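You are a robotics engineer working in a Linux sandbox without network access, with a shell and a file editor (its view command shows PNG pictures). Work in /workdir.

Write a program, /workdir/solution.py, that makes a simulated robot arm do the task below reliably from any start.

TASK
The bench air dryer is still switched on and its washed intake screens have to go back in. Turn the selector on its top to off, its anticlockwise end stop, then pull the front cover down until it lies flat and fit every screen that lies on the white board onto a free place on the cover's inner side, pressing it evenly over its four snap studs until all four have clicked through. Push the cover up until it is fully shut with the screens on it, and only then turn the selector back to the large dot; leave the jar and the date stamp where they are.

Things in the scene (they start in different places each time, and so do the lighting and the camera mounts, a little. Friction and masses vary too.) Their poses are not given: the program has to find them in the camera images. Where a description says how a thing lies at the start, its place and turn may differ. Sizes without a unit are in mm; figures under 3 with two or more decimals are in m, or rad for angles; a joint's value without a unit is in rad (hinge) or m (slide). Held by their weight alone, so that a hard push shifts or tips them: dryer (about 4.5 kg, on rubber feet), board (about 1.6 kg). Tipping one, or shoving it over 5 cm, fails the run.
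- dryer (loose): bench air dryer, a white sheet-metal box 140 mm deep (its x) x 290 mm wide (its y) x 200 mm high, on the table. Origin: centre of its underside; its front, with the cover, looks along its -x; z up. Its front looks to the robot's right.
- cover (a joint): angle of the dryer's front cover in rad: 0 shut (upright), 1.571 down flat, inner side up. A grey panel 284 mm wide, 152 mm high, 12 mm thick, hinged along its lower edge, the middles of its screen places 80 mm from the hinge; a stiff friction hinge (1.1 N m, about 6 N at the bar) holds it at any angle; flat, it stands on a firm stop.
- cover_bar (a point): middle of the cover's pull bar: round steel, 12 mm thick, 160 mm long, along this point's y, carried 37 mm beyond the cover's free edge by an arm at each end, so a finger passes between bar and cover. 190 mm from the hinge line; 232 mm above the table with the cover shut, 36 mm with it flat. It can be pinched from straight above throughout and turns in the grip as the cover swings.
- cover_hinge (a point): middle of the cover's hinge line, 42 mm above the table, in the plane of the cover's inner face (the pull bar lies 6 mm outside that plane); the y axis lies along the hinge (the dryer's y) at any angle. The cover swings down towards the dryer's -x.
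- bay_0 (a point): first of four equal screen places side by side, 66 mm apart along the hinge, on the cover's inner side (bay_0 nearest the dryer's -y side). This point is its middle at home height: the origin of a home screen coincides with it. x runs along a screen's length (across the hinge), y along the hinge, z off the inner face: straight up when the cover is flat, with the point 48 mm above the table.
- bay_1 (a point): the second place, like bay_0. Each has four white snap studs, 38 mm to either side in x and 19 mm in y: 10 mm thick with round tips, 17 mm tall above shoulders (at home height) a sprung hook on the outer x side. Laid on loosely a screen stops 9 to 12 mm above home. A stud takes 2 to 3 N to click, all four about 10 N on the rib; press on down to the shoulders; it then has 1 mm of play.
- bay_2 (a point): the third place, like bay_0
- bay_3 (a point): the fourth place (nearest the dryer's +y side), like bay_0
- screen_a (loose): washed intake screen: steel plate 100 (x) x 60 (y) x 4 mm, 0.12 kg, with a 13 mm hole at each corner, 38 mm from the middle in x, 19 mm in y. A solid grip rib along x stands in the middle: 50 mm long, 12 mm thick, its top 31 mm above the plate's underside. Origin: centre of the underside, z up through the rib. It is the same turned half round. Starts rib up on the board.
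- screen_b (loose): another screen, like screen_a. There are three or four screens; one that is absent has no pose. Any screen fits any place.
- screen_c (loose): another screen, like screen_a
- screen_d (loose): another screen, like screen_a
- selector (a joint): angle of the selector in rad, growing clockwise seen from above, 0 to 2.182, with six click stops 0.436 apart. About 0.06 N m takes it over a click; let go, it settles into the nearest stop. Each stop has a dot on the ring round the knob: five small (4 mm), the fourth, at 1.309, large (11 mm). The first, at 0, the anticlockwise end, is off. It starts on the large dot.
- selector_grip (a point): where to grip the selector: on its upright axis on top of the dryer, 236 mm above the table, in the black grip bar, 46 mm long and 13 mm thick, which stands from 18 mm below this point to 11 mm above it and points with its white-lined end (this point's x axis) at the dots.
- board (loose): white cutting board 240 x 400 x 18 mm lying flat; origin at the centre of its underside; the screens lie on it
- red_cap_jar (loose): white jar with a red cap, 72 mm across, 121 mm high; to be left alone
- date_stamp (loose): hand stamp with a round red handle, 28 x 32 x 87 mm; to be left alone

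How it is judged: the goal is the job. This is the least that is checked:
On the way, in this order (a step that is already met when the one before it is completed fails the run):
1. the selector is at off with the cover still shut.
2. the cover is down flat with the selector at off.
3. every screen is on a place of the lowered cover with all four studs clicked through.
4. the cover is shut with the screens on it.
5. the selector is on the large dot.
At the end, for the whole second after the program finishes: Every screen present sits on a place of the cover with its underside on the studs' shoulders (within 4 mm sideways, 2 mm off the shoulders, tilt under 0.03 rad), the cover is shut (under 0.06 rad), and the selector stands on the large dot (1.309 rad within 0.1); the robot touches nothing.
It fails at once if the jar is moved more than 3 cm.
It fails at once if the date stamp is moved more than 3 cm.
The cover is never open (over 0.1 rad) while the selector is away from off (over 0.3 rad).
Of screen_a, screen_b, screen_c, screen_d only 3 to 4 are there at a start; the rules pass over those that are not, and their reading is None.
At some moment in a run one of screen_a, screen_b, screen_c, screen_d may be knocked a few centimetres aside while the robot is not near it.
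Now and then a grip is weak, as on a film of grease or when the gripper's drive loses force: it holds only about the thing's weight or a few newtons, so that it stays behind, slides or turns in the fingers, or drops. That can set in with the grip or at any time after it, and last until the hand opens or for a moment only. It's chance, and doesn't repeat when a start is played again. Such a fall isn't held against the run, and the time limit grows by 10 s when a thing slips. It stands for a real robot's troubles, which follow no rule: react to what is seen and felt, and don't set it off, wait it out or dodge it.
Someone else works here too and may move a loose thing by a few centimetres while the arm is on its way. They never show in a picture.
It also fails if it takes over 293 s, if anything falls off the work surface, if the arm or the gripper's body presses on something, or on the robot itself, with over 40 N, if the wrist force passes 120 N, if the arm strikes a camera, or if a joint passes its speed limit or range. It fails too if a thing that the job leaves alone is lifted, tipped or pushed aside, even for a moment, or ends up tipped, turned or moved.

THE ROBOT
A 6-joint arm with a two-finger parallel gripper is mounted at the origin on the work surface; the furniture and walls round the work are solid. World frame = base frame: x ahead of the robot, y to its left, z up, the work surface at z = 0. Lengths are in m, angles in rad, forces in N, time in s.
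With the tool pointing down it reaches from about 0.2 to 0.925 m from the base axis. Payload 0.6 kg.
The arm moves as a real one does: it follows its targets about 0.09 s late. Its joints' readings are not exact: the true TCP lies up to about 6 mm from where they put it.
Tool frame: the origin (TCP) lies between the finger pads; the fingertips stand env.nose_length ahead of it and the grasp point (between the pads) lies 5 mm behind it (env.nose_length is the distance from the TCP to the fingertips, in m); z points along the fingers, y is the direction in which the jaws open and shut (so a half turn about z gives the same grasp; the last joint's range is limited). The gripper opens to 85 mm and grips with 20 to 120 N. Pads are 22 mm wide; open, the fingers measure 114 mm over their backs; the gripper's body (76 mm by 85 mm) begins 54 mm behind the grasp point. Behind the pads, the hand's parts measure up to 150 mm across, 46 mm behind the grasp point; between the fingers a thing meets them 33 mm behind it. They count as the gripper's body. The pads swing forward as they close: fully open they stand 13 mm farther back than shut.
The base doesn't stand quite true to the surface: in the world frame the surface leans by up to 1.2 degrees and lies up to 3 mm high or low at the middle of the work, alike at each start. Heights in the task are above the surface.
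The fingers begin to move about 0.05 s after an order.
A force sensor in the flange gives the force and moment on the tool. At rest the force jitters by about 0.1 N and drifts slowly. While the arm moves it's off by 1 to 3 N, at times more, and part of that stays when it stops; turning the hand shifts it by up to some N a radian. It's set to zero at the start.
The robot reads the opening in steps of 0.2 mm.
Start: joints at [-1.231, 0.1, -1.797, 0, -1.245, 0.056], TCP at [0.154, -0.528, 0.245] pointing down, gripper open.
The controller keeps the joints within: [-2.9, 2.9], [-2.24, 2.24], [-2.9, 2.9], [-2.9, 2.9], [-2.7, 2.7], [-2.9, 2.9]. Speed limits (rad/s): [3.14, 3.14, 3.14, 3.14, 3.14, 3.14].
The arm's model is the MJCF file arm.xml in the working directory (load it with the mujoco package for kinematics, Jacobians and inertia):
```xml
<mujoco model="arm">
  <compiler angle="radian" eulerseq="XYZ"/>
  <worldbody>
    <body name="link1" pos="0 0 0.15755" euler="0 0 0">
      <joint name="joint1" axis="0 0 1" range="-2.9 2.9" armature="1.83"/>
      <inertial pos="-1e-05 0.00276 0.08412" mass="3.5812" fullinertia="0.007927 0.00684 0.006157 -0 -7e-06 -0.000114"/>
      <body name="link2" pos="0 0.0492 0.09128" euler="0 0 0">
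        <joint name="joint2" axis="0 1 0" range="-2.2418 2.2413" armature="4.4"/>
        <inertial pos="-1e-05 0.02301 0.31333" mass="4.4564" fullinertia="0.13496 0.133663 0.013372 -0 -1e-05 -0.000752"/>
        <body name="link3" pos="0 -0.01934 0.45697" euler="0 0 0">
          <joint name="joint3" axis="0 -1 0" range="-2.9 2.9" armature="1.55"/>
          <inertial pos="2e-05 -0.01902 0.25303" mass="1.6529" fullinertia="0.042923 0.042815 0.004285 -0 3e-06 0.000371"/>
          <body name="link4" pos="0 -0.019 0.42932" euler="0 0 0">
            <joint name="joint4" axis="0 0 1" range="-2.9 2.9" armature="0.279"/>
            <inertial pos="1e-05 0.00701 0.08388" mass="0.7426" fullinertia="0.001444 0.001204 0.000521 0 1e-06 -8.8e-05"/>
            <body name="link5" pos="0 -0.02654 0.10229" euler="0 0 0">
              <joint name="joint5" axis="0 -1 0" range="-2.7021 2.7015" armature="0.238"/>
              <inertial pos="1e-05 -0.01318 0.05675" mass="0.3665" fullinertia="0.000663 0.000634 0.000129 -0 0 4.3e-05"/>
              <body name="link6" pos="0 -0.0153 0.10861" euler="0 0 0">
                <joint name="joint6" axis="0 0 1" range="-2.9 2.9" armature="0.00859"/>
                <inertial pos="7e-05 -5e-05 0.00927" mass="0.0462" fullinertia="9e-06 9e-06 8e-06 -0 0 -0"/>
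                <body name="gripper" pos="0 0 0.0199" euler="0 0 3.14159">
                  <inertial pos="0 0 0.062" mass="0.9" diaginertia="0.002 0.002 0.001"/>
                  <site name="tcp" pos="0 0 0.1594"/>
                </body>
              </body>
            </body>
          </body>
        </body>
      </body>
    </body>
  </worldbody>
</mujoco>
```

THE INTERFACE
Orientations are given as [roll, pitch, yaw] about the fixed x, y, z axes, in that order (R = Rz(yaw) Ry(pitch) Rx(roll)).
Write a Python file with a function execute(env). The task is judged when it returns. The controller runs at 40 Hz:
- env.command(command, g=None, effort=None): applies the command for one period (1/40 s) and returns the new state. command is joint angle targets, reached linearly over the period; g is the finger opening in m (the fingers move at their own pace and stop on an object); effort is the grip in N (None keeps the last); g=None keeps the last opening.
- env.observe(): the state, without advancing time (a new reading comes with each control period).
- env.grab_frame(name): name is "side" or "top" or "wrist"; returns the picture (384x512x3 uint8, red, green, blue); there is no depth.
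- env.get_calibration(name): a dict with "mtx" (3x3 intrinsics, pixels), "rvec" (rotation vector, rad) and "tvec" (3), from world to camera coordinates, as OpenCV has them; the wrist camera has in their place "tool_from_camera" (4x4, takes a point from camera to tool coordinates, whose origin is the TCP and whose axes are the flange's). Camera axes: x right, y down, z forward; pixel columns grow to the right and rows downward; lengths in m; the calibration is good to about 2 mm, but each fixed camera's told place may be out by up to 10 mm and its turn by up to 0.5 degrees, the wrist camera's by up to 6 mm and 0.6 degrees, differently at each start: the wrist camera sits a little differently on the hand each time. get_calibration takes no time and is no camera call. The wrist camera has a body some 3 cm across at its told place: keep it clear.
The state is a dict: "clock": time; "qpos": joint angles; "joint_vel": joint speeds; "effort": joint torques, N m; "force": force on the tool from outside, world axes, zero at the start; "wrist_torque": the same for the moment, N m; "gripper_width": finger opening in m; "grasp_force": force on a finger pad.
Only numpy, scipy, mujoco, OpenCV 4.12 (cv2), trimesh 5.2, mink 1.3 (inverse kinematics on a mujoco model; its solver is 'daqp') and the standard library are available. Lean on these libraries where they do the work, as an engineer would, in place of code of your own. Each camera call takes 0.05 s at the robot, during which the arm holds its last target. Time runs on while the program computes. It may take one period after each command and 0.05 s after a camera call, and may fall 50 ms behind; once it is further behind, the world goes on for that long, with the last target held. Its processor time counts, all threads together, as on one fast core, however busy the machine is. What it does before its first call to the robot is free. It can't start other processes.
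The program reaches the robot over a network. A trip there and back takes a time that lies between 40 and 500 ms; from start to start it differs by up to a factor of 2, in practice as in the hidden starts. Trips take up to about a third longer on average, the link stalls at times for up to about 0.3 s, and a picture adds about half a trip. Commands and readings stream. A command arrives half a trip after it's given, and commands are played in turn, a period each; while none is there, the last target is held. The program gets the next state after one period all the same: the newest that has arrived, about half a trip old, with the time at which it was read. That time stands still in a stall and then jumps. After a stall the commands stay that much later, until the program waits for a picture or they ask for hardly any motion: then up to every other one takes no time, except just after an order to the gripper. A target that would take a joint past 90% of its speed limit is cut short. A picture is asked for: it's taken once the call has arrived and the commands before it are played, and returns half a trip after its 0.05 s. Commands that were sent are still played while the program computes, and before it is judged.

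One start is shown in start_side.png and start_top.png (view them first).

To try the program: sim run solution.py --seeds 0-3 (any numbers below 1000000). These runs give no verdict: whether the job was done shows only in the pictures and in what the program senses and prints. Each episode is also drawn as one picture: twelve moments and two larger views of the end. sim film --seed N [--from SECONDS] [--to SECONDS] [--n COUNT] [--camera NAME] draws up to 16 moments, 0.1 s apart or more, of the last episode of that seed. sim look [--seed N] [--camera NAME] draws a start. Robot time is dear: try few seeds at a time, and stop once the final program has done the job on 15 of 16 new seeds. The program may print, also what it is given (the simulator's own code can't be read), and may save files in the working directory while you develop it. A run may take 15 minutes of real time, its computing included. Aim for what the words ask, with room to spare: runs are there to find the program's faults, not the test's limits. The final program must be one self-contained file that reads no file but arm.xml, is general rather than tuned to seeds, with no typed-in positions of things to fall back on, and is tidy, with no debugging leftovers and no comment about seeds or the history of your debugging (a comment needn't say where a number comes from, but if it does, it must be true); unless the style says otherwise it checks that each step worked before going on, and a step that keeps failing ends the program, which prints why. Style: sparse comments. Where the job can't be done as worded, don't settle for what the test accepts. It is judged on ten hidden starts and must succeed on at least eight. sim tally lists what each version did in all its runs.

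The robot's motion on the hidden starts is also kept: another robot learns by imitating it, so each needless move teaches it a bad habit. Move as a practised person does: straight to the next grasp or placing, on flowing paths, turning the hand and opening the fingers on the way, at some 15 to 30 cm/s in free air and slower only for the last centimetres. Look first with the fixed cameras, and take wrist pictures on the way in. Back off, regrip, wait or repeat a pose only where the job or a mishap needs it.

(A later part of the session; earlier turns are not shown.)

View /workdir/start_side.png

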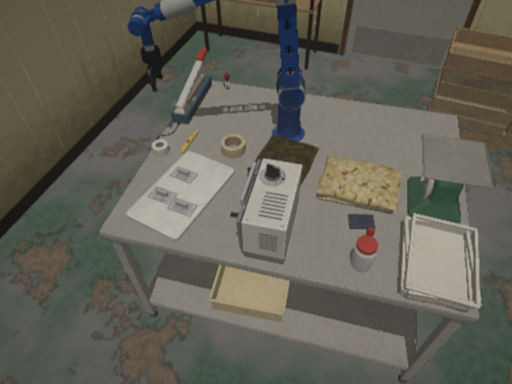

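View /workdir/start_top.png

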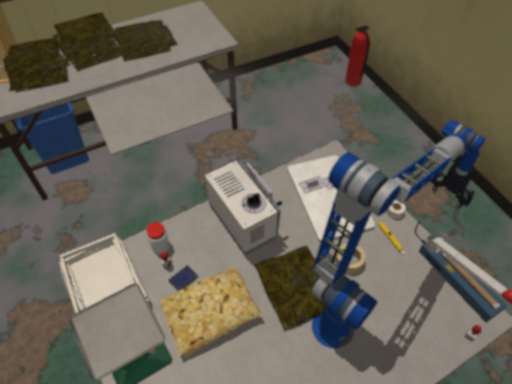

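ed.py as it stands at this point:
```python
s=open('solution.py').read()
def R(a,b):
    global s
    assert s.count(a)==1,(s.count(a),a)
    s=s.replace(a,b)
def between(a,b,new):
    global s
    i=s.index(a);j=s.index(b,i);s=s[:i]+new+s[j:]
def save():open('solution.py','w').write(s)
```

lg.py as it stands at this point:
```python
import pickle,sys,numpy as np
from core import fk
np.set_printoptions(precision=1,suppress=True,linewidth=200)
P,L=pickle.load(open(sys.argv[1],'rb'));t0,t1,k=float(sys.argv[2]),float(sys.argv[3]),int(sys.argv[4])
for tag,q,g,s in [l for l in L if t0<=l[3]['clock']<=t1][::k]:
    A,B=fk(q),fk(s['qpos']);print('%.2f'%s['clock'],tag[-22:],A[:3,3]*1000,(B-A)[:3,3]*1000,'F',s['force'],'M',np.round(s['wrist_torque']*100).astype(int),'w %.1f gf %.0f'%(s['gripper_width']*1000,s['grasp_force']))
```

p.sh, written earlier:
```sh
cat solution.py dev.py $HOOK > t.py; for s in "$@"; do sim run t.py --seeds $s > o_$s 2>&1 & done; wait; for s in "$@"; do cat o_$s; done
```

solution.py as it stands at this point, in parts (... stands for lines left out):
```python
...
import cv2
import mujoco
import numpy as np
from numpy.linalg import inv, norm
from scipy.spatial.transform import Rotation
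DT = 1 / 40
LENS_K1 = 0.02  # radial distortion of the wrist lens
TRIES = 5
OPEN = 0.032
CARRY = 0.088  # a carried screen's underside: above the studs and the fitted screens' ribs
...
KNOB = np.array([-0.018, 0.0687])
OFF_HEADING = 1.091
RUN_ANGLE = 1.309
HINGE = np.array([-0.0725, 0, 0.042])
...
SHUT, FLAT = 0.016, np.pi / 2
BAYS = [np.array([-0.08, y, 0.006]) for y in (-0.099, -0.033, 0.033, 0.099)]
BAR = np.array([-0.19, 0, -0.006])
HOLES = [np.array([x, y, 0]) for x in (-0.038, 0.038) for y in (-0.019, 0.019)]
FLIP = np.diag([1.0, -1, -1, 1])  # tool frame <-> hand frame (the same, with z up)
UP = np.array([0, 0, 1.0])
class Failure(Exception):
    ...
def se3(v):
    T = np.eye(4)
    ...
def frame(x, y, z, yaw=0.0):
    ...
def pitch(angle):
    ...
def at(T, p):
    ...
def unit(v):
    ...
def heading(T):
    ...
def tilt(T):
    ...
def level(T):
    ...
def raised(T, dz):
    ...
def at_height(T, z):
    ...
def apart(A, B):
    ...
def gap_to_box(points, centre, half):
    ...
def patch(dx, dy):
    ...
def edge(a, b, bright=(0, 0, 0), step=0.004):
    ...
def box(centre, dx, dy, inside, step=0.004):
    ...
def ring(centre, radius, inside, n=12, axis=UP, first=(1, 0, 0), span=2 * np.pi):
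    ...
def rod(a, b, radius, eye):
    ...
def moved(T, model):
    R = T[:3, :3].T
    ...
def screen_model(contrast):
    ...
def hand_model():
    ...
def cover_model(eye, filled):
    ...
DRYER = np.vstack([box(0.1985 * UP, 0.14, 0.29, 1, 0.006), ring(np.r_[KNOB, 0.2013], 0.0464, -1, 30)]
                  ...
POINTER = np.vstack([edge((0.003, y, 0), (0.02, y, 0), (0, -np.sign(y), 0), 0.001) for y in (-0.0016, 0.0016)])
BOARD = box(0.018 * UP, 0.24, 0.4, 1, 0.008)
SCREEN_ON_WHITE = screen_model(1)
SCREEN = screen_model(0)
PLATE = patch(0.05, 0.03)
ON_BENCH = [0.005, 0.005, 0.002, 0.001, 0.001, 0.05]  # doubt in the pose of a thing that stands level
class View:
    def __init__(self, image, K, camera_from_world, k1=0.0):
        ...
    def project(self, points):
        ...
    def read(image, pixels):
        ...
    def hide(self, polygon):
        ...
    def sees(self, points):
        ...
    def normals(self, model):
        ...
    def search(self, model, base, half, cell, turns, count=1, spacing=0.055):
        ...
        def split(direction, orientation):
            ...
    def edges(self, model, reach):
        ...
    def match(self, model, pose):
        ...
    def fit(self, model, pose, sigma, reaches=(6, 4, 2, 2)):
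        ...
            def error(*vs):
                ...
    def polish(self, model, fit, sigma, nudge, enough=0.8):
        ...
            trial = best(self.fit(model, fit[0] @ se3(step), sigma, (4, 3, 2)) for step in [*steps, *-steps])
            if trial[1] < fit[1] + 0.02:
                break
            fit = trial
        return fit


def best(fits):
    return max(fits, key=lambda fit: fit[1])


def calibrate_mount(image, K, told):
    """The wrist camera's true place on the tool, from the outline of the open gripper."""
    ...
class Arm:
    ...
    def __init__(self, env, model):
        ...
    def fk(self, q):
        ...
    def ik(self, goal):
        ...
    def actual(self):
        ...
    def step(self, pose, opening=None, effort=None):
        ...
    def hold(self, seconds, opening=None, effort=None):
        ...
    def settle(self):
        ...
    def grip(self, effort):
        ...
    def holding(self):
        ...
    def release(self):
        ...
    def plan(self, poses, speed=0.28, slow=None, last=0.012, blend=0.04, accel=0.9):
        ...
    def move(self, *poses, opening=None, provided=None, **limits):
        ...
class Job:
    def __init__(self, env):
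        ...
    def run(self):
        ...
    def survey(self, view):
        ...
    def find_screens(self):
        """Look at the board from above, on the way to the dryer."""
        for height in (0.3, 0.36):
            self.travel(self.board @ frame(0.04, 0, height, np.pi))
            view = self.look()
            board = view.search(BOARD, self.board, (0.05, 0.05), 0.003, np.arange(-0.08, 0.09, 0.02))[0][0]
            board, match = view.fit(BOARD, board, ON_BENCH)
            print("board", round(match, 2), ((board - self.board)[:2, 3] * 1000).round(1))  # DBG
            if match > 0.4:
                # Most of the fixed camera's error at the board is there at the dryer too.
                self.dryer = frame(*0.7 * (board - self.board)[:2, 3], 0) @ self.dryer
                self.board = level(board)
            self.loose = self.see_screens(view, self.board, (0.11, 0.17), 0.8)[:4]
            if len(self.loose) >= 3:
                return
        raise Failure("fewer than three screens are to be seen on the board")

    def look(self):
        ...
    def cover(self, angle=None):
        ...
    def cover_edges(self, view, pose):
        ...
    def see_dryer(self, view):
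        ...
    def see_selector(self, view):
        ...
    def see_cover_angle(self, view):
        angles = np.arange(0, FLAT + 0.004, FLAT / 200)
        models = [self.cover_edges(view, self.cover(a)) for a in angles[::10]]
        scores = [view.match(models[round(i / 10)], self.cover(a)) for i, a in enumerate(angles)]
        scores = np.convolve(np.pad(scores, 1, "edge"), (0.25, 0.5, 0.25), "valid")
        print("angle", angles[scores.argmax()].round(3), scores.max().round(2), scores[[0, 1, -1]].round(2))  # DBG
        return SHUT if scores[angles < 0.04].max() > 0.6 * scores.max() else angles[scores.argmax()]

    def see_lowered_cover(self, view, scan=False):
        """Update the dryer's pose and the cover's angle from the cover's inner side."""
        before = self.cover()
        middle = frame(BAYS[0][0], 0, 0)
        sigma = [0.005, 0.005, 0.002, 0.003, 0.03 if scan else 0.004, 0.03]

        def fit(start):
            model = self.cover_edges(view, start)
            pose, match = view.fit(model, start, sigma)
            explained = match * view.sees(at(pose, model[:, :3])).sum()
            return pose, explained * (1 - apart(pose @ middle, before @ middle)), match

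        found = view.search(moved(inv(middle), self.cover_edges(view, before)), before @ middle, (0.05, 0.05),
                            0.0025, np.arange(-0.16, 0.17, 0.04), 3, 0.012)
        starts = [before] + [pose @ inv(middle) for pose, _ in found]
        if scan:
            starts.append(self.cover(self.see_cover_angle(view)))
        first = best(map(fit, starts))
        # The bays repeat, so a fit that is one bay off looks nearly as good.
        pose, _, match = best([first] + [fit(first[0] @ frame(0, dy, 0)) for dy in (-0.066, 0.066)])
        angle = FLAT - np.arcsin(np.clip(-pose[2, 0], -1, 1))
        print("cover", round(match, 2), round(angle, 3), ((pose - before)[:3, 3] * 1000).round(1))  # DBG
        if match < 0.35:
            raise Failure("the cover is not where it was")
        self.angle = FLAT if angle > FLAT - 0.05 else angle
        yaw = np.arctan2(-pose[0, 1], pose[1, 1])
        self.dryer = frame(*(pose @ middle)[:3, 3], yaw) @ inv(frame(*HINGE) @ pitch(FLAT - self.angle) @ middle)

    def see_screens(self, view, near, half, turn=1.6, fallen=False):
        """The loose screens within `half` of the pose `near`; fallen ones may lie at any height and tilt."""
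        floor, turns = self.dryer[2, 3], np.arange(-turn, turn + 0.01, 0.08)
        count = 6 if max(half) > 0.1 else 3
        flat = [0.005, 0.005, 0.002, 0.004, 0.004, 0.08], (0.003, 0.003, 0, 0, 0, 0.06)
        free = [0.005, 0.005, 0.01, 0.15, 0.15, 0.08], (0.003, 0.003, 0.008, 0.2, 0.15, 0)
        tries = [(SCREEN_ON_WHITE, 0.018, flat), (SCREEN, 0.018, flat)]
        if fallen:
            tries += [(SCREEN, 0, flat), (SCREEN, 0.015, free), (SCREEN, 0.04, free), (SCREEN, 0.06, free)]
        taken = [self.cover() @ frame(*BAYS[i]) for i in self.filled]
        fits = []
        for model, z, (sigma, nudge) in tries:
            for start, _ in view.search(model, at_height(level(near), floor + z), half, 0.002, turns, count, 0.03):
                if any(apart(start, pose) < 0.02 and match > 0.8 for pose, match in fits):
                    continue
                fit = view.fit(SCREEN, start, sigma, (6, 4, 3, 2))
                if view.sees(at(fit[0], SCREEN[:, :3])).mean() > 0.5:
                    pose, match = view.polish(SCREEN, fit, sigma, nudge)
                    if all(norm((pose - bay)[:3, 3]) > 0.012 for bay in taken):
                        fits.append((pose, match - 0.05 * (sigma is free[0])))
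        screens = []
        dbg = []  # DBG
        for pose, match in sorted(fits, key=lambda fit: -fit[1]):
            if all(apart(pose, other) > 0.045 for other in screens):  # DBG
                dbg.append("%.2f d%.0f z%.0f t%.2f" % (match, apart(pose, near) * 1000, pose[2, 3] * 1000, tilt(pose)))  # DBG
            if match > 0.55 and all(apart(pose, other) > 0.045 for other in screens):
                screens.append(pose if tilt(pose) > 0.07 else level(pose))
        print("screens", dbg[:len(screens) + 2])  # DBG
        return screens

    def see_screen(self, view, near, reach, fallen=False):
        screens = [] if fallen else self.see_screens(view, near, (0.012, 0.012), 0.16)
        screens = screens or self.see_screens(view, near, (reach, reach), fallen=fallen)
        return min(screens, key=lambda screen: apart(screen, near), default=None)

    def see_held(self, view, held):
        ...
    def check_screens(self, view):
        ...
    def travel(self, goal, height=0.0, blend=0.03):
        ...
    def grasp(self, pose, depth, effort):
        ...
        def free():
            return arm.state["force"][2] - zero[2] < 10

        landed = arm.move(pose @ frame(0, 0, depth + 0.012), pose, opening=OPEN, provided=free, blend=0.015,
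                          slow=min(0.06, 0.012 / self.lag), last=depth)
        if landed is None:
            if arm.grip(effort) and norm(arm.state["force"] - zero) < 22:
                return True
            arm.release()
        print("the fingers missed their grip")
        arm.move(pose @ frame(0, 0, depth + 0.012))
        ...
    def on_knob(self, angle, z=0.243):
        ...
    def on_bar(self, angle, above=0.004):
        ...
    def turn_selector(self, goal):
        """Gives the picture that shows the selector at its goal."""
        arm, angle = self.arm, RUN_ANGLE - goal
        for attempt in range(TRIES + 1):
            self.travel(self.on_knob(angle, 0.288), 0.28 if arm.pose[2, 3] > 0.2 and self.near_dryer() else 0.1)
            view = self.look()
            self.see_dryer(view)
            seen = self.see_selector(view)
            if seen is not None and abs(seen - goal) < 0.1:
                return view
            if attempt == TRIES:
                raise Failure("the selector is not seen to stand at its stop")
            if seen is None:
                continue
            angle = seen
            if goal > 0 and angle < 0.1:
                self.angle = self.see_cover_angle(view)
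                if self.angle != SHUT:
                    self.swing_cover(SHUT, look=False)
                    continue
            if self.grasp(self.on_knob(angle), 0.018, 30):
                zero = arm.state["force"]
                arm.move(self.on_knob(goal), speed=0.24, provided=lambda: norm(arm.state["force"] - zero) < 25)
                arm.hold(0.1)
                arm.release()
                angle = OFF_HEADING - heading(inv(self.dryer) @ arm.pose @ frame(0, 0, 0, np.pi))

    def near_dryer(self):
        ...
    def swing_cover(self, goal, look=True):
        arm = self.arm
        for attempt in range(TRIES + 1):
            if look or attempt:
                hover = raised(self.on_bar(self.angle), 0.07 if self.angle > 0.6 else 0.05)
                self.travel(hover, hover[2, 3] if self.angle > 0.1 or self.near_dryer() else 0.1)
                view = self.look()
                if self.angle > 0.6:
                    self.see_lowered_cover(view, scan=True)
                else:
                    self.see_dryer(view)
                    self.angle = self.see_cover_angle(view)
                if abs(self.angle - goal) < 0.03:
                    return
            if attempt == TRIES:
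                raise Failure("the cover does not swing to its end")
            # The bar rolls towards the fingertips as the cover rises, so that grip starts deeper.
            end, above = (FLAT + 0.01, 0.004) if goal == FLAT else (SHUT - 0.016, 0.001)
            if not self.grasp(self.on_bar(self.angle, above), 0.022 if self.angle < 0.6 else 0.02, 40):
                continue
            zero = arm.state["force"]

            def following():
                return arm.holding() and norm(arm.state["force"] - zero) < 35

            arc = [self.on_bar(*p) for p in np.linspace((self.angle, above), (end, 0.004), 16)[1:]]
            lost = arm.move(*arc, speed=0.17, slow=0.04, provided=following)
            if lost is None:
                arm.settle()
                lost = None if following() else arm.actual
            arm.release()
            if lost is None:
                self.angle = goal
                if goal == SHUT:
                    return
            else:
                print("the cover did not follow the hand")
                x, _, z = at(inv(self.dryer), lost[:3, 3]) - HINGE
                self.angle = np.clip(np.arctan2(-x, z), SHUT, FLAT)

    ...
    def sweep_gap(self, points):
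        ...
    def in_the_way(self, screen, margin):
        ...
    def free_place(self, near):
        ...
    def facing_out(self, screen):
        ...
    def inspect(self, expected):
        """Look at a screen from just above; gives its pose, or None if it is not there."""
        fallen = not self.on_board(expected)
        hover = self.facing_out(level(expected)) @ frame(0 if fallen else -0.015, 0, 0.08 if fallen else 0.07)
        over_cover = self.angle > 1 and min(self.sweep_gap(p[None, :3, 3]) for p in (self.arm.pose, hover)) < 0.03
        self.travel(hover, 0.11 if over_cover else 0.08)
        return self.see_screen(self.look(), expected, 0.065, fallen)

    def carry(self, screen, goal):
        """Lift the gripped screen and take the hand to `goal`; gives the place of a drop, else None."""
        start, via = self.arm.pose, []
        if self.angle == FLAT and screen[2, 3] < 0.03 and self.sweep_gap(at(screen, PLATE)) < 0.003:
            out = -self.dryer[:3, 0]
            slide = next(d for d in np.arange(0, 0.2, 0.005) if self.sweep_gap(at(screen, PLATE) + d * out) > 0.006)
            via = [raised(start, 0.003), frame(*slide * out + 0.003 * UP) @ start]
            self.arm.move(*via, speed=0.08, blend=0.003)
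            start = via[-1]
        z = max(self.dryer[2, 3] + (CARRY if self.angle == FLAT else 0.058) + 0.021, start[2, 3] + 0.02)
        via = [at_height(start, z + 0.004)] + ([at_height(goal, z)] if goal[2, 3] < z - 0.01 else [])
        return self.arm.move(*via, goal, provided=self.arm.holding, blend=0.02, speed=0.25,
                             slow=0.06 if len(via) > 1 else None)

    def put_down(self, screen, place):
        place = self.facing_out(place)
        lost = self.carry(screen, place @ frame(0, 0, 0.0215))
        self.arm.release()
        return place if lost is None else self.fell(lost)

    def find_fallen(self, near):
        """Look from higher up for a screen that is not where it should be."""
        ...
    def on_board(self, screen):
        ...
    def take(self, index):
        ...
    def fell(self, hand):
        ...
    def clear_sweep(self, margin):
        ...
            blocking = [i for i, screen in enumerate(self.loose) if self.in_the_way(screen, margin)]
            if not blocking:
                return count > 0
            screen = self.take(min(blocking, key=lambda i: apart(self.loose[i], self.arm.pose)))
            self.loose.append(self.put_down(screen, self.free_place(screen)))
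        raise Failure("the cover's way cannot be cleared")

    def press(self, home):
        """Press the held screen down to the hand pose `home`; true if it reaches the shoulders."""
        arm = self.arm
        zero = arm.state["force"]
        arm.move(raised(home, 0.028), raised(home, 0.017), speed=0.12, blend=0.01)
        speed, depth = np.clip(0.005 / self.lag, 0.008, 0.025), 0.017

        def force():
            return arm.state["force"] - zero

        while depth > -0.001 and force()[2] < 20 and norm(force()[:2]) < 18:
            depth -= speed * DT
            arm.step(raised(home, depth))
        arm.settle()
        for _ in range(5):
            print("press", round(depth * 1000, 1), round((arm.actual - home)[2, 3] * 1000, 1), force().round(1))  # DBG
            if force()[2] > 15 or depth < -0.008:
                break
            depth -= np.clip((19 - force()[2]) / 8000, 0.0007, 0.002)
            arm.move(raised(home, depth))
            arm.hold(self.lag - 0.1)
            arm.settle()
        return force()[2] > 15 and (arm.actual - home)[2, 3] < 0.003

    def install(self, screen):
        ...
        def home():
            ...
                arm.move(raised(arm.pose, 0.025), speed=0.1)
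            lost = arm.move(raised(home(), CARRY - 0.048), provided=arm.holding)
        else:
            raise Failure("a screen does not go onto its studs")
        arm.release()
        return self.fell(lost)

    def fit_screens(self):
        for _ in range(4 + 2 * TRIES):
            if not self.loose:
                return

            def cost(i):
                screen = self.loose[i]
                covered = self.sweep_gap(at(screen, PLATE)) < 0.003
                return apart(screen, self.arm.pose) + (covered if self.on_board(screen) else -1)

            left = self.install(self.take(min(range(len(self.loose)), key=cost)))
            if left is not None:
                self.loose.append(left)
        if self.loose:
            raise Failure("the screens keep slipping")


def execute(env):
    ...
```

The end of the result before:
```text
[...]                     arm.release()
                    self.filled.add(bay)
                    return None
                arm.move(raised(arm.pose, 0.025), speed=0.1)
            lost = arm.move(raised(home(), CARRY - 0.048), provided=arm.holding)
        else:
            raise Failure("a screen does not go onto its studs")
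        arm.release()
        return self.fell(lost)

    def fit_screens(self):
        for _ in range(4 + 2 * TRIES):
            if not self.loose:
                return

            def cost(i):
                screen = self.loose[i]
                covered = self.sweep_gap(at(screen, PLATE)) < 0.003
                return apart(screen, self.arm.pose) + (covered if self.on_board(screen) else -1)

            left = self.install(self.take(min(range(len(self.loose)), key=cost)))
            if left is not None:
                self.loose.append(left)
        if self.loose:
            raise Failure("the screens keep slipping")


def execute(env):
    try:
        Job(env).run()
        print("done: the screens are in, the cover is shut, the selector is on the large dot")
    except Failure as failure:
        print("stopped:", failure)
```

```bash
cd /workdir; python - <<'E'
from ed import *
R("frame(0.04, 0, height, np.pi)","frame(0.025, 0, height, np.pi)")
R("for height in (0.3, 0.36)","for height in (0.31, 0.36)")
R("def see_lowered_cover(self, view, scan=False):","def see_lowered_cover(self, view, scan=False, slack=0.05):")
R("""        sigma = [0.005, 0.005, 0.002, 0.003, 0.03 if scan else 0.004, 0.03]
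""","""        # Fitted screens hide the features that give the cover's height, so that is kept from before.
        sigma = [0.005, 0.005, 0.0001 if self.filled else 0.002, 0.003, 0.03 if scan else 0.002, 0.03]
""")
R("angle > FLAT - 0.05 else","angle > FLAT - slack else")
R("""        screens = []
        dbg = []  # DBG
        for pose, match in sorted(fits, key=lambda fit: -fit[1]):
            if all(apart(pose, other) > 0.045 for other in screens):  # DBG
""","""        screens = []
        dbg = []  # DBG
        for pose, match in sorted(fits, key=lambda fit: -fit[1]):
            if not any(overlap(pose, other) for other in screens):  # DBG
""")
R("if match > 0.55 and all(apart(pose, other) > 0.045 for other in screens):","if match > 0.48 and not any(overlap(pose, other) for other in screens):")
R("def best(fits):",'''def overlap(a, b):
    """Whether two screen poses claim the same room."""
    return (abs(at(inv(a) @ b, PLATE)[:, :2]) < (0.05, 0.03)).all(1).mean() > 0.25


def best(fits):''')
# cover
R("""        arm = self.arm
        for attempt in range(TRIES + 1):
            if look or attempt:""","""        arm, stop_felt = self.arm, goal == SHUT
        for attempt in range(TRIES + 1):
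            if look or attempt:""")
R("self.see_lowered_cover(view, scan=True)","self.see_lowered_cover(view, scan=True, slack=0.05 if stop_felt else 0.025)")
R("if abs(self.angle - goal) < 0.03:","if self.angle == goal:")
R("""            # The bar rolls towards the fingertips as the cover rises, so that grip starts deeper.
            end, above = (FLAT + 0.01, 0.004) if goal == FLAT else (SHUT - 0.016, 0.001)
            if not self.grasp(self.on_bar(self.angle, above), 0.022 if self.angle < 0.6 else 0.02, 40):
                continue
            zero = arm.state["force"]
""","""            # The bar rolls towards the fingertips as the cover rises, so that grip starts deeper.
            start = (self.angle, 0.004 if goal == FLAT else 0.001)
            end = (FLAT + 0.01, 0.004) if goal == FLAT else (SHUT - 0.016, 0.006)
            zero = arm.state["force"]
            if not self.grasp(self.on_bar(*start), 0.022, 40):
                continue
""")
R("np.linspace((self.angle, above), (end, 0.004), 16)","np.linspace(start, end, 16)")
R("""            arm.release()
            if lost is None:
                self.angle = goal""","""            stop_felt = arm.state["force"][2] - zero[2] > 7.5
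            arm.release()
            if lost is None:
                self.angle = goal""")
between("    def press(","    def fit_screens",'''    def press(self, home, slack=0.0):
        """Press the held screen down to the hand pose `home`; true if it reaches the shoulders.

        `slack` is how far it has slid out of the fingers, and so may slide back.
        """
        arm, zero = self.arm, self.arm.state["force"]
        if (arm.pose - home)[2, 3] > 0.018:
            arm.move(raised(home, min(0.028, (arm.pose - home)[2, 3])), raised(home, 0.017), speed=0.12, blend=0.01)
        else:
            arm.move(at_height(home, arm.pose[2, 3]), speed=0.05)
        height = (arm.pose - home)[2, 3]

        def push():
            return (arm.state["force"] - zero)[2]

        while height > -0.0018 and push() < 20 and norm((arm.state["force"] - zero)[:2]) < 18:
            height -= DT * np.clip(0.005 / self.lag, 0.008, 0.025)
            arm.step(raised(home, height))
        while True:
            arm.settle()
            gap = (arm.actual - home)[2, 3]
            print("press", round(height * 1000, 1), round(gap * 1000, 1), (arm.state["force"] - zero).round(1))  # DBG
            # The hooks click about 6 mm above the shoulders.
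            if gap < 0.0045 and push() > 14:
                return arm.holding()
            if push() > (28 if gap < 0.011 else 14) or height < -0.009 - slack:
                return False
            height -= np.clip((20 - push()) / 7000, 0.001, 0.0025)
            arm.move(raised(home, height))
            arm.hold(self.lag - 0.1)

    def lift_off(self):
        """Raise a screen that did not go home; false, and back down, if a hook has caught it."""
        arm, pressed = self.arm, self.arm.pose
        arm.move(raised(arm.actual, 0.001))
        arm.hold(self.lag)
        zero = arm.state["force"]
        arm.move(raised(arm.pose, 0.004))
        arm.hold(self.lag)
        if (arm.state["force"] - zero)[2] > -7:
            return True
        arm.move(raised(pressed, 0.003))
        arm.hold(self.lag)
        return False

    def install(self, screen):
        """Take the gripped screen to a free bay and press it home; gives its pose if it ends up loose."""
        arm, held = self.arm, frame(0, 0, -0.021)
        bay = min(set(range(4)) - self.filled, key=lambda i: apart(self.cover() @ frame(*BAYS[i]), screen))

        def home():
            return self.cover() @ frame(*BAYS[bay], np.pi) @ inv(held)

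        offset = inv(home()) @ arm.pose
        on_studs = norm(offset[:2, 3]) < 0.004 and offset[2, 3] < 0.015 and abs(heading(offset)) < 0.08
        lost = None if on_studs else self.carry(screen, raised(home(), CARRY - 0.048))
        for _ in range(TRIES):
            if not on_studs:
                view = None if lost is not None else self.look()
                held = self.see_held(view, held) if view and arm.holding() else None
                if held is None:
                    arm.release()
                    return self.fell(arm.pose if lost is None else lost)
                if tilt(held) > 0.2:
                    print("a screen turned in the fingers")
                    return self.put_down(screen, self.free_place(arm.pose), -at(held, PLATE)[:, 2].min() - 0.021)
                before = home()
                self.see_lowered_cover(view)
            if on_studs or apart(home(), before) < 0.015:
                if self.press(home(), max(0, -0.021 - held[2, 3])):
                    arm.move(raised(arm.pose, 0.0005 + (arm.actual - arm.pose)[2, 3]))
                    arm.release()
                    self.filled.add(bay)
                    return None
                print("a screen did not go home")
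                on_studs = not self.lift_off()
                if on_studs:
                    continue
            hover = raised(home(), CARRY - 0.048)
            lost = arm.move(at_height(arm.pose, hover[2, 3]), hover, provided=arm.holding, blend=0.01)
        raise Failure("a screen does not go onto its studs")

''')
R("def carry(self, screen, goal):","def carry(self, screen, goal, sag=0.0):")
R("""else 0.058) + 0.021, start[2, 3] + 0.02)""","""else 0.058) + 0.021 + sag, start[2, 3] + 0.01)""")
R("""    def put_down(self, screen, place):
        place = self.facing_out(place)
        lost = self.carry(screen, place @ frame(0, 0, 0.0215))""","""    def put_down(self, screen, place, sag=0.0):
        \"\"\"Lay the gripped screen, hanging `sag` lower than it was gripped, on the board; gives its pose.\"\"\"
        place = self.facing_out(place)
        lost = self.carry(screen, place @ frame(0, 0, 0.0215 + sag), sag)""")
R("return self.put_down(screen, self.free_place(arm.pose), -at(held, PLATE)[:, 2].min() - 0.021)","""sag = -at(held, PLATE)[:, 2].min() - 0.021
                    return self.put_down(arm.pose @ held, self.free_place(arm.pose), sag)""")
save()
E
sh p.sh 25 10 17 36
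```

```text
seed 25: ran (61.9 s, 2.08 s of it while the program computed)
  peaks (forces smoothed over 0.04 s; joint_speed as a share of its limit): {'wrist_N': 23.5, 'joint_speed': 0.48}
  printed:
    id 2480
    survey 0.79 [ 0.533  0.2   -0.   ] 0.22
    board 0.94 [  2.3 -16.5]
    screens ['0.87 d87 z21 t0.00', '0.85 d88 z20 t0.00', '0.83 d75 z22 t0.00', '0.83 d85 z20 t0.00', '0.26 d68 z18 t0.00', '0.25 d69 z19 t0.00']
    dryer 0.91 [ 4.9 -3.8 -1. ]
    selector 0.96 1.32
    dryer 0.95 [-1.   0.1  0.1]
    selector 0.96 -0.04
    angle 1.524 0.67 [0.   0.   0.23]
    cover 0.85 1.567 [0.6 1.4 1. ]
    screens ['0.91 d2 z21 t0.00']
    held 0.91 [ -0.6   0.2 -21.2] [-0.    -0.013  0.001]
    cover 0.8 1.571 [ 0.2 -0.9  0.3]
    press -1.9 1.1 [-5.4 -1.  19.7]
    screens ['0.91 d2 z21 t0.00']
    held 0.94 [ -0.5   0.1 -21.4] [-0.    -0.014  0.001]
    cover 0.77 1.569 [-0.4 -0.6  0. ]
    press -1.9 0.1 [-4.7 -0.5 19.7]
    screens ['0.86 d1 z22 t0.00']
    held 0.91 [ -0.6   0.1 -21.7] [-0.    -0.013  0.001]
    cover 0.77 1.568 [-0.4  0.2  0. ]
    press -1.9 0.2 [-4.3 -1.8 18.2]
    screens ['0.92 d1 z22 t0.00']
    held 0.91 [ -0.4   0.  -24.1] [-0.    -0.019  0.   ]
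    cover 0.65 1.573 [ 2.3  0.4 -0. ]
    press -1.9 1.0 [-7.7 -0.5 17.8]
    angle 1.563 0.63 [0.   0.   0.61]
    cover 0.75 1.577 [-0.1  1.  -0. ]
    dryer 0.97 [-3.5 -1.4 -1.9]
    selector 0.96 0.0
    angle 0.016 0.49 [0.4  0.41 0.06]
    dryer 0.95 [ 0.6 -0.5  0.6]
    selector 0.96 1.28
    done: the screens are in, the cover is shut, the selector is on the large dot
seed 25 drawn, picture: /workdir/pics/film_30_25.png
1 run
seed 10: ran (62.38 s, 2.53 s of it while the program computed)
  peaks (forces smoothed over 0.04 s; joint_speed as a share of its limit): {'wrist_N': 19.14, 'joint_speed': 0.49}; upsets: ['screen_b knocked at 20.2 s']
  printed:
    id 6208
    survey 0.78 [0.53  0.129 0.   ] 0.22
    board 0.92 [ -0.7 -12.1]
    screens ['0.94 d83 z20 t0.00', '0.92 d79 z20 t0.00', '0.85 d89 z19 t0.00', '0.81 d80 z19 t0.00']
    dryer 0.95 [ 6.  -5.3 -0.2]
    selector 0.97 1.32
    dryer 0.92 [-1.3  0.2 -1.1]
    selector 0.96 -0.04
    screens ['0.86 d4 z18 t0.00']
    screens []
    screens ['0.33 d60 z17 t0.00', '0.14 d44 z17 t0.00']
    angle 1.524 0.61 [0.   0.   0.19]
    cover 0.88 1.563 [0.7 1.4 1.3]
    screens ['0.78 d1 z21 t0.00']
    held 0.93 [ -0.7   0.2 -21.6] [ 0.    -0.003  0.001]
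    cover 0.74 1.57 [ 0.  -1.1  0.8]
    press -2.3 -0.3 [-3.6  0.9 16.1]
    screens ['0.22 d9 z20 t0.00', '0.16 d17 z20 t0.00']
    screens ['0.88 d45 z21 t0.00', '0.36 d37 z22 t0.00', '0.15 d17 z21 t0.00']
    held 0.78 [ -0.2   0.2 -21.9] [ 0.    -0.006  0.001]
    cover 0.75 1.568 [-1.2 -0.3  0.1]
    press -2.3 -0.8 [-3.   1.1 13.9]
    press -3.3 -1.1 [-3.7  0.2 17.6]
    screens ['0.81 d1 z21 t0.00']
    held 0.88 [ -0.2   0.  -21.1] [ 0.   -0.01 -0.  ]
    cover 0.7 1.575 [ 1.6  0.2 -0.1]
    press -2.3 0.3 [-4.6  0.  17.1]
    screens ['0.85 d1 z22 t0.00']
    held 0.79 [ -0.7   0.1 -20.8] [0.    0.023 0.002]
    cover 0.63 1.572 [ 2.  -0.1 -0. ]
    press -2.3 -2.0 [-4.6  4.2  6.6]
    press -4.2 -3.2 [-5.8  2.1  8.9]
    press -5.8 -4.4 [-6.7  1.7 10.8]
    press -7.1 -5.0 [-8.6  0.5 13.6]
    press -8.1 -5.4 [-10.    0.6  16.5]
    angle 1.555 0.53 [0.   0.   0.37]
    cover 0.76 1.574 [-1.6  0.9 -0. ]
    dryer 0.94 [-2.5 -0.3 -2.5]
    selector 0.96 -0.04
    angle 0.024 0.55 [0.47 0.32 0.04]
    dryer 0.94 [ 1.1 -0.6  1.4]
    selector 0.97 1.32
    done: the screens are in, the cover is shut, the selector is on the large dot
seed 10 drawn, picture: /workdir/pics/film_32_10.png
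1 run
seed 17: ran (67.67 s, 2.68 s of it while the program computed)
  peaks (forces smoothed over 0.04 s; joint_speed as a share of its limit): {'wrist_N': 19.01, 'joint_speed': 0.48}; upsets: ['screen_c knocked at 36.0 s']
  printed:
    id 3261
    survey 0.8 [ 0.54   0.163 -0.   ] 0.2
    board 0.91 [5.3 9.5]
    screens ['0.87 d81 z19 t0.00', '0.86 d85 z18 t0.00', '0.77 d77 z19 t0.00', '0.69 d81 z17 t0.00']
    screens ['0.81 d1 z21 t0.00']
    dryer 0.94 [ 6.1 -1.8 -0.1]
    selector 0.96 1.32
    dryer 0.92 [-1.2  0.  -1.4]
    selector 0.96 0.0
    screens []
    screens []
    angle 1.508 0.61 [0.   0.   0.14]
    cover 0.87 1.536 [1.3 0.7 1.7]
    angle 1.555 0.72 [0.   0.   0.68]
    cover 0.86 1.568 [ 0.  -0.  -2.4]
    screens ['0.82 d1 z21 t0.00']
    held 0.93 [ -0.4  -0.  -21.1] [ 0.    -0.004 -0.001]
    cover 0.91 1.571 [0.5 0.5 0.3]
    press -2.0 0.8 [-4.1 -1.1 17.4]
    screens ['0.83 d2 z21 t0.00']
    held 0.84 [ -0.1  -0.  -21.2] [-0.    -0.004 -0.002]
    cover 0.83 1.57 [-0.5 -0.5  0. ]
    press -2.0 -2.9 [0.3 0.1 1. ]
    press -4.5 -3.8 [-1.2  0.3  6.1]
    press -6.5 -4.3 [-3.5  0.2 15.8]
    screens ['0.16 d11 z19 t0.00', '0.12 d15 z19 t0.00']
    screens ['0.91 d57 z20 t0.00', '0.28 d65 z20 t0.00', '0.23 d23 z18 t0.00']
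    held 0.83 [ -0.2  -0.  -21.3] [ 0.    -0.007 -0.001]
    cover 0.72 1.574 [-0.8  0.  -0. ]
    press -2.0 0.2 [-4. -1. 20.]
    screens ['0.81 d1 z20 t0.00']
    held 0.78 [ -0.   -0.  -20.6] [-0.    -0.009  0.   ]
    cover 0.63 1.574 [ 2.8  1.4 -0. ]
    press -2.0 1.3 [-7.9 -0.5 19.1]
    angle 1.571 0.47 [0.   0.   0.47]
    cover 0.77 1.575 [-0.9 -1.3  0. ]
    dryer 0.9 [-3.3 -0.6 -1.6]
    selector 0.96 -0.04
    angle 0.024 0.52 [0.32 0.27 0.13]
    dryer 0.94 [1.4 0.2 1.5]
    selector 0.96 1.32
    done: the screens are in, the cover is shut, the selector is on the large dot
seed 17 drawn, picture: /workdir/pics/film_31_17.png
1 run
seed 36: ran (57.12 s, 2.54 s of it while the program computed)
  peaks (forces smoothed over 0.04 s; joint_speed as a share of its limit): {'wrist_N': 16.97, 'joint_speed': 0.51}
  printed:
    id 8895
    survey 0.75 [0.532 0.054 0.002] 0.22
    board 0.92 [ 9.9 -2.9]
    screens ['0.85 d81 z20 t0.00', '0.69 d80 z21 t0.00', '0.62 d76 z19 t0.00', '0.26 d178 z20 t0.00']
    screens ['0.84 d3 z21 t0.00']
    dryer 0.97 [ 3.6 -0.  -3.2]
    selector 0.97 1.32
    dryer 0.94 [-0.8 -0.6 -0.4]
    selector 0.96 0.04
    screens ['0.76 d3 z21 t0.00']
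    screens []
    screens []
    angle 1.516 0.63 [0.   0.   0.21]
    cover 0.9 1.559 [-0.1  1.8  0.5]
    screens ['0.79 d1 z21 t0.00']
    held 0.88 [ -0.8   0.1 -21.3] [ 0.    -0.005  0.003]
    cover 0.89 1.57 [-0.1 -0.3  0.9]
    press -2.0 0.4 [-3.2  1.1 17.5]
    screens ['0.79 d3 z21 t0.00']
    held 0.86 [ -0.5   0.1 -21.1] [ 0.    -0.009  0.004]
    cover 0.8 1.573 [-0.3 -0.1 -0. ]
    press -2.0 0.1 [-3.5  0.9 18.5]
    screens ['0.77 d3 z20 t0.00']
    held 0.88 [ -0.6   0.1 -21.1] [-0.    -0.005  0.004]
    cover 0.82 1.57 [ 0.6  0.  -0. ]
    press -2.0 0.7 [-3.5  0.5 18.4]
    angle 1.571 0.71 [0.   0.   0.71]
    cover 0.78 1.573 [ 0.7  0.2 -0. ]
    dryer 0.9 [-1.7 -0.8 -2.6]
    selector 0.97 0.04
    angle 0.016 0.45 [0.21 0.33 0.12]
    dryer 0.97 [0.9 0.7 0.6]
    selector 0.97 1.32
    done: the screens are in, the cover is shut, the selector is on the large dot
seed 36 drawn, picture: /workdir/pics/film_29_36.png
1 run
```

```bash
cd /workdir; python - <<'E'
import pickle
P,L=pickle.load(open('data/r6208.pkl','rb'));print([p['tag'] for p in P[-6:]])
E
python lg.py data/r6208.pkl 45.5 51 4 | cut -c1-130; sim film --seed 10 --from 46 --to 52.5 --n 12 --camera wrist
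```

```text
['11 36.8 fit_screens/install/look', '12 41.1 fit_screens/take/inspect/look', '13 44.9 fit_screens/install/look', '14 51.1 swing_cover/look', '15 56.9 turn_selector/look', '16 60.9 turn_selector/look']
45.50 _screens/install/press [636.4 -38.2  86.9] [0.7 0.  8.4] F [ 0.7 -0.5 -0.8] M [-1  0 -1] w 10.6 gf 62
45.59 _screens/install/press [636.4 -38.2  84.6] [-0.6 -0.1  3.2] F [ 0.1  0.4 -2. ] M [-1  1 -2] w 10.6 gf 62
45.70 _screens/install/press [636.4 -38.2  82.4] [-0.5 -0.1  3.8] F [-0.7  1.5 -0.6] M [23  4  1] w 10.6 gf 62
45.80 _screens/install/press [636.4 -38.2  80.1] [-0.  -0.1  5.3] F [-2.3  2.9  1.8] M [55 44  8] w 10.6 gf 62
45.90 _screens/install/press [636.4 -38.2  77.8] [-0.3  0.   5.4] F [-2.6  0.5 -0.1] M [ 9 45 11] w 10.6 gf 61
46.00 _screens/install/press [636.4 -38.2  75.6] [-0.3 -0.2  5.2] F [-2.9  0.2  1.4] M [-1 54 12] w 11.8 gf 13
46.10 _screens/install/press [636.4 -38.2  73.3] [-0.3 -0.2  4.8] F [-3.3 -0.2  0.9] M [ 1 53 12] w 11.8 gf 10
46.20 _screens/install/press [636.4 -38.2  71. ] [-0.2 -0.2  5.7] F [-5.7  0.1  8.5] M [  6 114  20] w 10.8 gf 65
46.30 _screens/install/press [636.4 -38.2  68.8] [-0.2 -0.2  6.1] F [-6.1  0.6  9.3] M [ 44 124  25] w 10.8 gf 65
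46.40 s/install/press/settle [636.4 -38.2  68.2] [-0.2  0.1  4.6] F [-4.5  3.7  3.3] M [77 98 22] w 10.8 gf 65
46.50 s/install/press/settle [636.4 -38.2  68.2] [-0.4  1.5  1. ] F [-4.6  4.9  6.4] M [50 82  9] w 10.8 gf 65
46.60 s/install/press/settle [636.4 -38.2  68.2] [-0.4  1.1  0.3] F [-4.5  4.2  5.3] M [28 76 15] w 10.8 gf 65
46.70 ens/install/press/move [636.4 -38.2  67.9] [-0.3  1.1  0.6] F [-4.7  3.8  5.2] M [24 81 15] w 10.8 gf 65
46.79 ens/install/press/move [636.4 -38.2  66.5] [-0.4  1.1  1.9] F [-4.8  3.8  5.1] M [24 80 14] w 10.8 gf 65
46.90 ens/install/press/hold [636.4 -38.2  66.3] [-0.3  1.1  2.1] F [-5.7  3.9  6.3] M [23 96 14] w 10.8 gf 65
47.00 s/install/press/settle [636.4 -38.2  66.3] [-0.3  0.8  1.5] F [-6.1  1.9  7. ] M [ -1 107  15] w 10.8 gf 65
47.10 s/install/press/settle [636.4 -38.2  66.3] [-0.3  0.6  1. ] F [-6.   1.9  7.3] M [ -4 108  14] w 10.8 gf 65
47.20 ens/install/press/move [636.4 -38.2  65.7] [-0.3  0.6  1.6] F [-5.9  1.9  7.5] M [  0 109  14] w 10.8 gf 65
47.30 ens/install/press/move [636.4 -38.2  64.7] [-0.3  0.6  2.6] F [-6.3  2.   7.5] M [ -2 109  14] w 10.8 gf 65
47.40 ens/install/press/hold [636.4 -38.2  64.7] [-0.2  0.6  2.4] F [-7.   1.4  8.9] M [-14 123  15] w 10.8 gf 65
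47.50 s/install/press/settle [636.4 -38.2  64.7] [-0.3  0.3  1.6] F [-6.4  0.5  8.8] M [-22 117  14] w 10.8 gf 65
47.60 s/install/press/settle [636.4 -38.2  64.7] [-0.3  0.2  1.3] F [-6.9  1.6  9.6] M [ -2 122  15] w 10.8 gf 65
47.70 ens/install/press/move [636.4 -38.2  63.9] [-0.2  0.2  2.1] F [-7.   1.3  9.6] M [ -3 123  15] w 10.8 gf 65
47.80 ens/install/press/move [636.4 -38.2  63.4] [-0.2  0.2  2.6] F [-7.1  1.1  9.8] M [ -1 122  16] w 10.8 gf 65
47.90 ens/install/press/hold [636.4 -38.2  63.4] [-0.2  0.1  2.4] F [-8.   0.1 11.8] M [-14 142  18] w 10.8 gf 66
48.00 s/install/press/settle [636.4 -38.2  63.4] [-0.2 -0.1  2.1] F [-8.9  0.2 12.6] M [  2 149  20] w 10.8 gf 66
48.10 ens/install/press/move [636.4 -38.2  63. ] [-0.2 -0.1  2.5] F [-8.6  0.7 12.5] M [  6 148  21] w 10.8 gf 66
48.20 ens/install/press/move [636.4 -38.2  62.4] [-0.2 -0.1  3.1] F [-8.8  0.6 12.8] M [  7 151  22] w 10.8 gf 66
48.30 ens/install/press/hold [636.4 -38.2  62.4] [-0.2 -0.2  3. ] F [-9.5 -0.2 14. ] M [ -6 163  21] w 10.8 gf 66
48.40 s/install/press/settle [636.4 -38.2  62.4] [-0.1 -0.3  2.7] F [-9.8 -0.2 15. ] M [  7 169  23] w 10.8 gf 66
48.50 t_screens/install/move [636.4 -38.2  62.7] [-0.1 -0.4  2.4] F [-10.5   0.4  15.5] M [ 15 173  24] w 10.8 gf 66
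48.60 t_screens/install/move [636.4 -38.2  64.9] [-0.1 -0.4  0.2] F [-9.9  0.4 15.3] M [ 14 172  24] w 10.8 gf 66
48.69 s/install/release/hold [636.4 -38.2  65.6] [-0.1 -0.4 -0.5] F [-10.2   0.2  15.2] M [ 15 172  24] w 10.8 gf 66
48.80 s/install/release/hold [636.4 -38.2  65.6] [-0.2 -0.2 -0. ] F [-6.7  3.2 10.3] M [ 54 114  23] w 10.8 gf 66
48.90 s/install/release/hold [636.4 -38.2  65.6] [ 0.2 -0.1  0.1] F [-0.3 -0.3 -0.4] M [-5 -1 -1] w 15.6 gf 0
49.00 wing_cover/travel/move [636.4 -38.2  66.5] [ 1.6 -0.1 -0.2] F [0.2 0.8 1. ] M [ 1 -1  0] w 30.2 gf 0
49.09 wing_cover/travel/move [636.4 -38.2  73.2] [ 1.1 -0.1 -7.3] F [0.6 0.5 1.7] M [ -6 -13  -4] w 31.9 gf 1
49.20 wing_cover/travel/move [636.3 -38.3  87.9] [  0.5   0.  -21.9] F [0.5 0.6 0.4] M [-1 -5  0] w 31.9 gf 0
49.30 wing_cover/travel/move [634.7 -39.8 102. ] [  0.2   1.6 -32.1] F [ 0.1 -0.4 -1.3] M [-2  0 -1] w 31.9 gf 0
49.40 wing_cover/travel/move [629.7 -44.4 109.8] [  5.    6.1 -26.3] F [ 0.1  0.  -0.7] M [ 0 -1 -1] w 31.9 gf 0
49.50 wing_cover/travel/move [621.6 -51.8 111.6] [ 13.6  12.3 -11.4] F [1.  0.7 0.7] M [-1 -4 -2] w 31.9 gf 0
49.60 wing_cover/travel/move [611.3 -61.2 111.6] [20.9 17.7 -0.9] F [1.4 0.4 1. ] M [ 0 -2 -3] w 31.9 gf 0
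49.69 wing_cover/travel/move [600.6 -71.  111.6] [24.8 21.3  2.2] F [0.5 0.4 0.6] M [ 0 -3 -1] w 31.9 gf 0
49.79 wing_cover/travel/move [589.9 -80.7 111.6] [25.  22.   1.9] F [-0.2 -1.1  0.6] M [0 0 0] w 31.9 gf 0
49.90 wing_cover/travel/move [579.2 -90.5 111.6] [23.8 21.1  1.5] F [ 0.1 -0.5  1.1] M [0 0 0] w 31.9 gf 0
50.00 wing_cover/travel/move [ 568.5 -100.3  111.6] [23.8 21.   1.5] F [-0.8 -0.9 -0.7] M [ 1 -1  2] w 31.9 gf 0
50.10 wing_cover/travel/move [ 557.9 -110.   111.6] [23.8 20.9  1.5] F [-0.6 -1.3  0.4] M [3 0 5] w 31.9 gf 0
50.20 wing_cover/travel/move [ 547.2 -119.8  111.6] [23.8 20.9  1.6] F [-0.4 -0.1  0.3] M [3 1 4] w 31.9 gf 0
50.29 wing_cover/travel/move [ 536.5 -129.6  111.6] [24.7 21.7  1.5] F [-0.4 -0.8  0.8] M [2 2 5] w 31.9 gf 0
50.40 wing_cover/travel/move [ 527.  -138.3  111.6] [22.6 19.8  1.5] F [-0.7 -1.2 -0.5] M [3 0 4] w 31.9 gf 0
50.50 wing_cover/travel/move [ 520.6 -144.1  111.6] [18.4 15.9  1.5] F [ 0.1 -1.5  1.9] M [1 3 7] w 31.9 gf 0
50.60 wing_cover/travel/move [ 517.7 -146.8  111.6] [11.5  9.6  1.5] F [-0.5 -1.8  0.8] M [1 5 7] w 31.9 gf 0
50.70 wing_cover/travel/move [ 517.2 -147.3  111.6] [5.  3.7 1.6] F [ 0.8 -2.4  0.4] M [2 5 9] w 31.9 gf 0
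50.80 swing_cover/look/hold [ 517.2 -147.3  111.6] [1.5 0.4 1.6] F [ 1.  -2.7  0.1] M [2 4 8] w 31.9 gf 0
picture: /workdir/pics/part_0_10.png
```

View /workdir/pics/part_0_10.png

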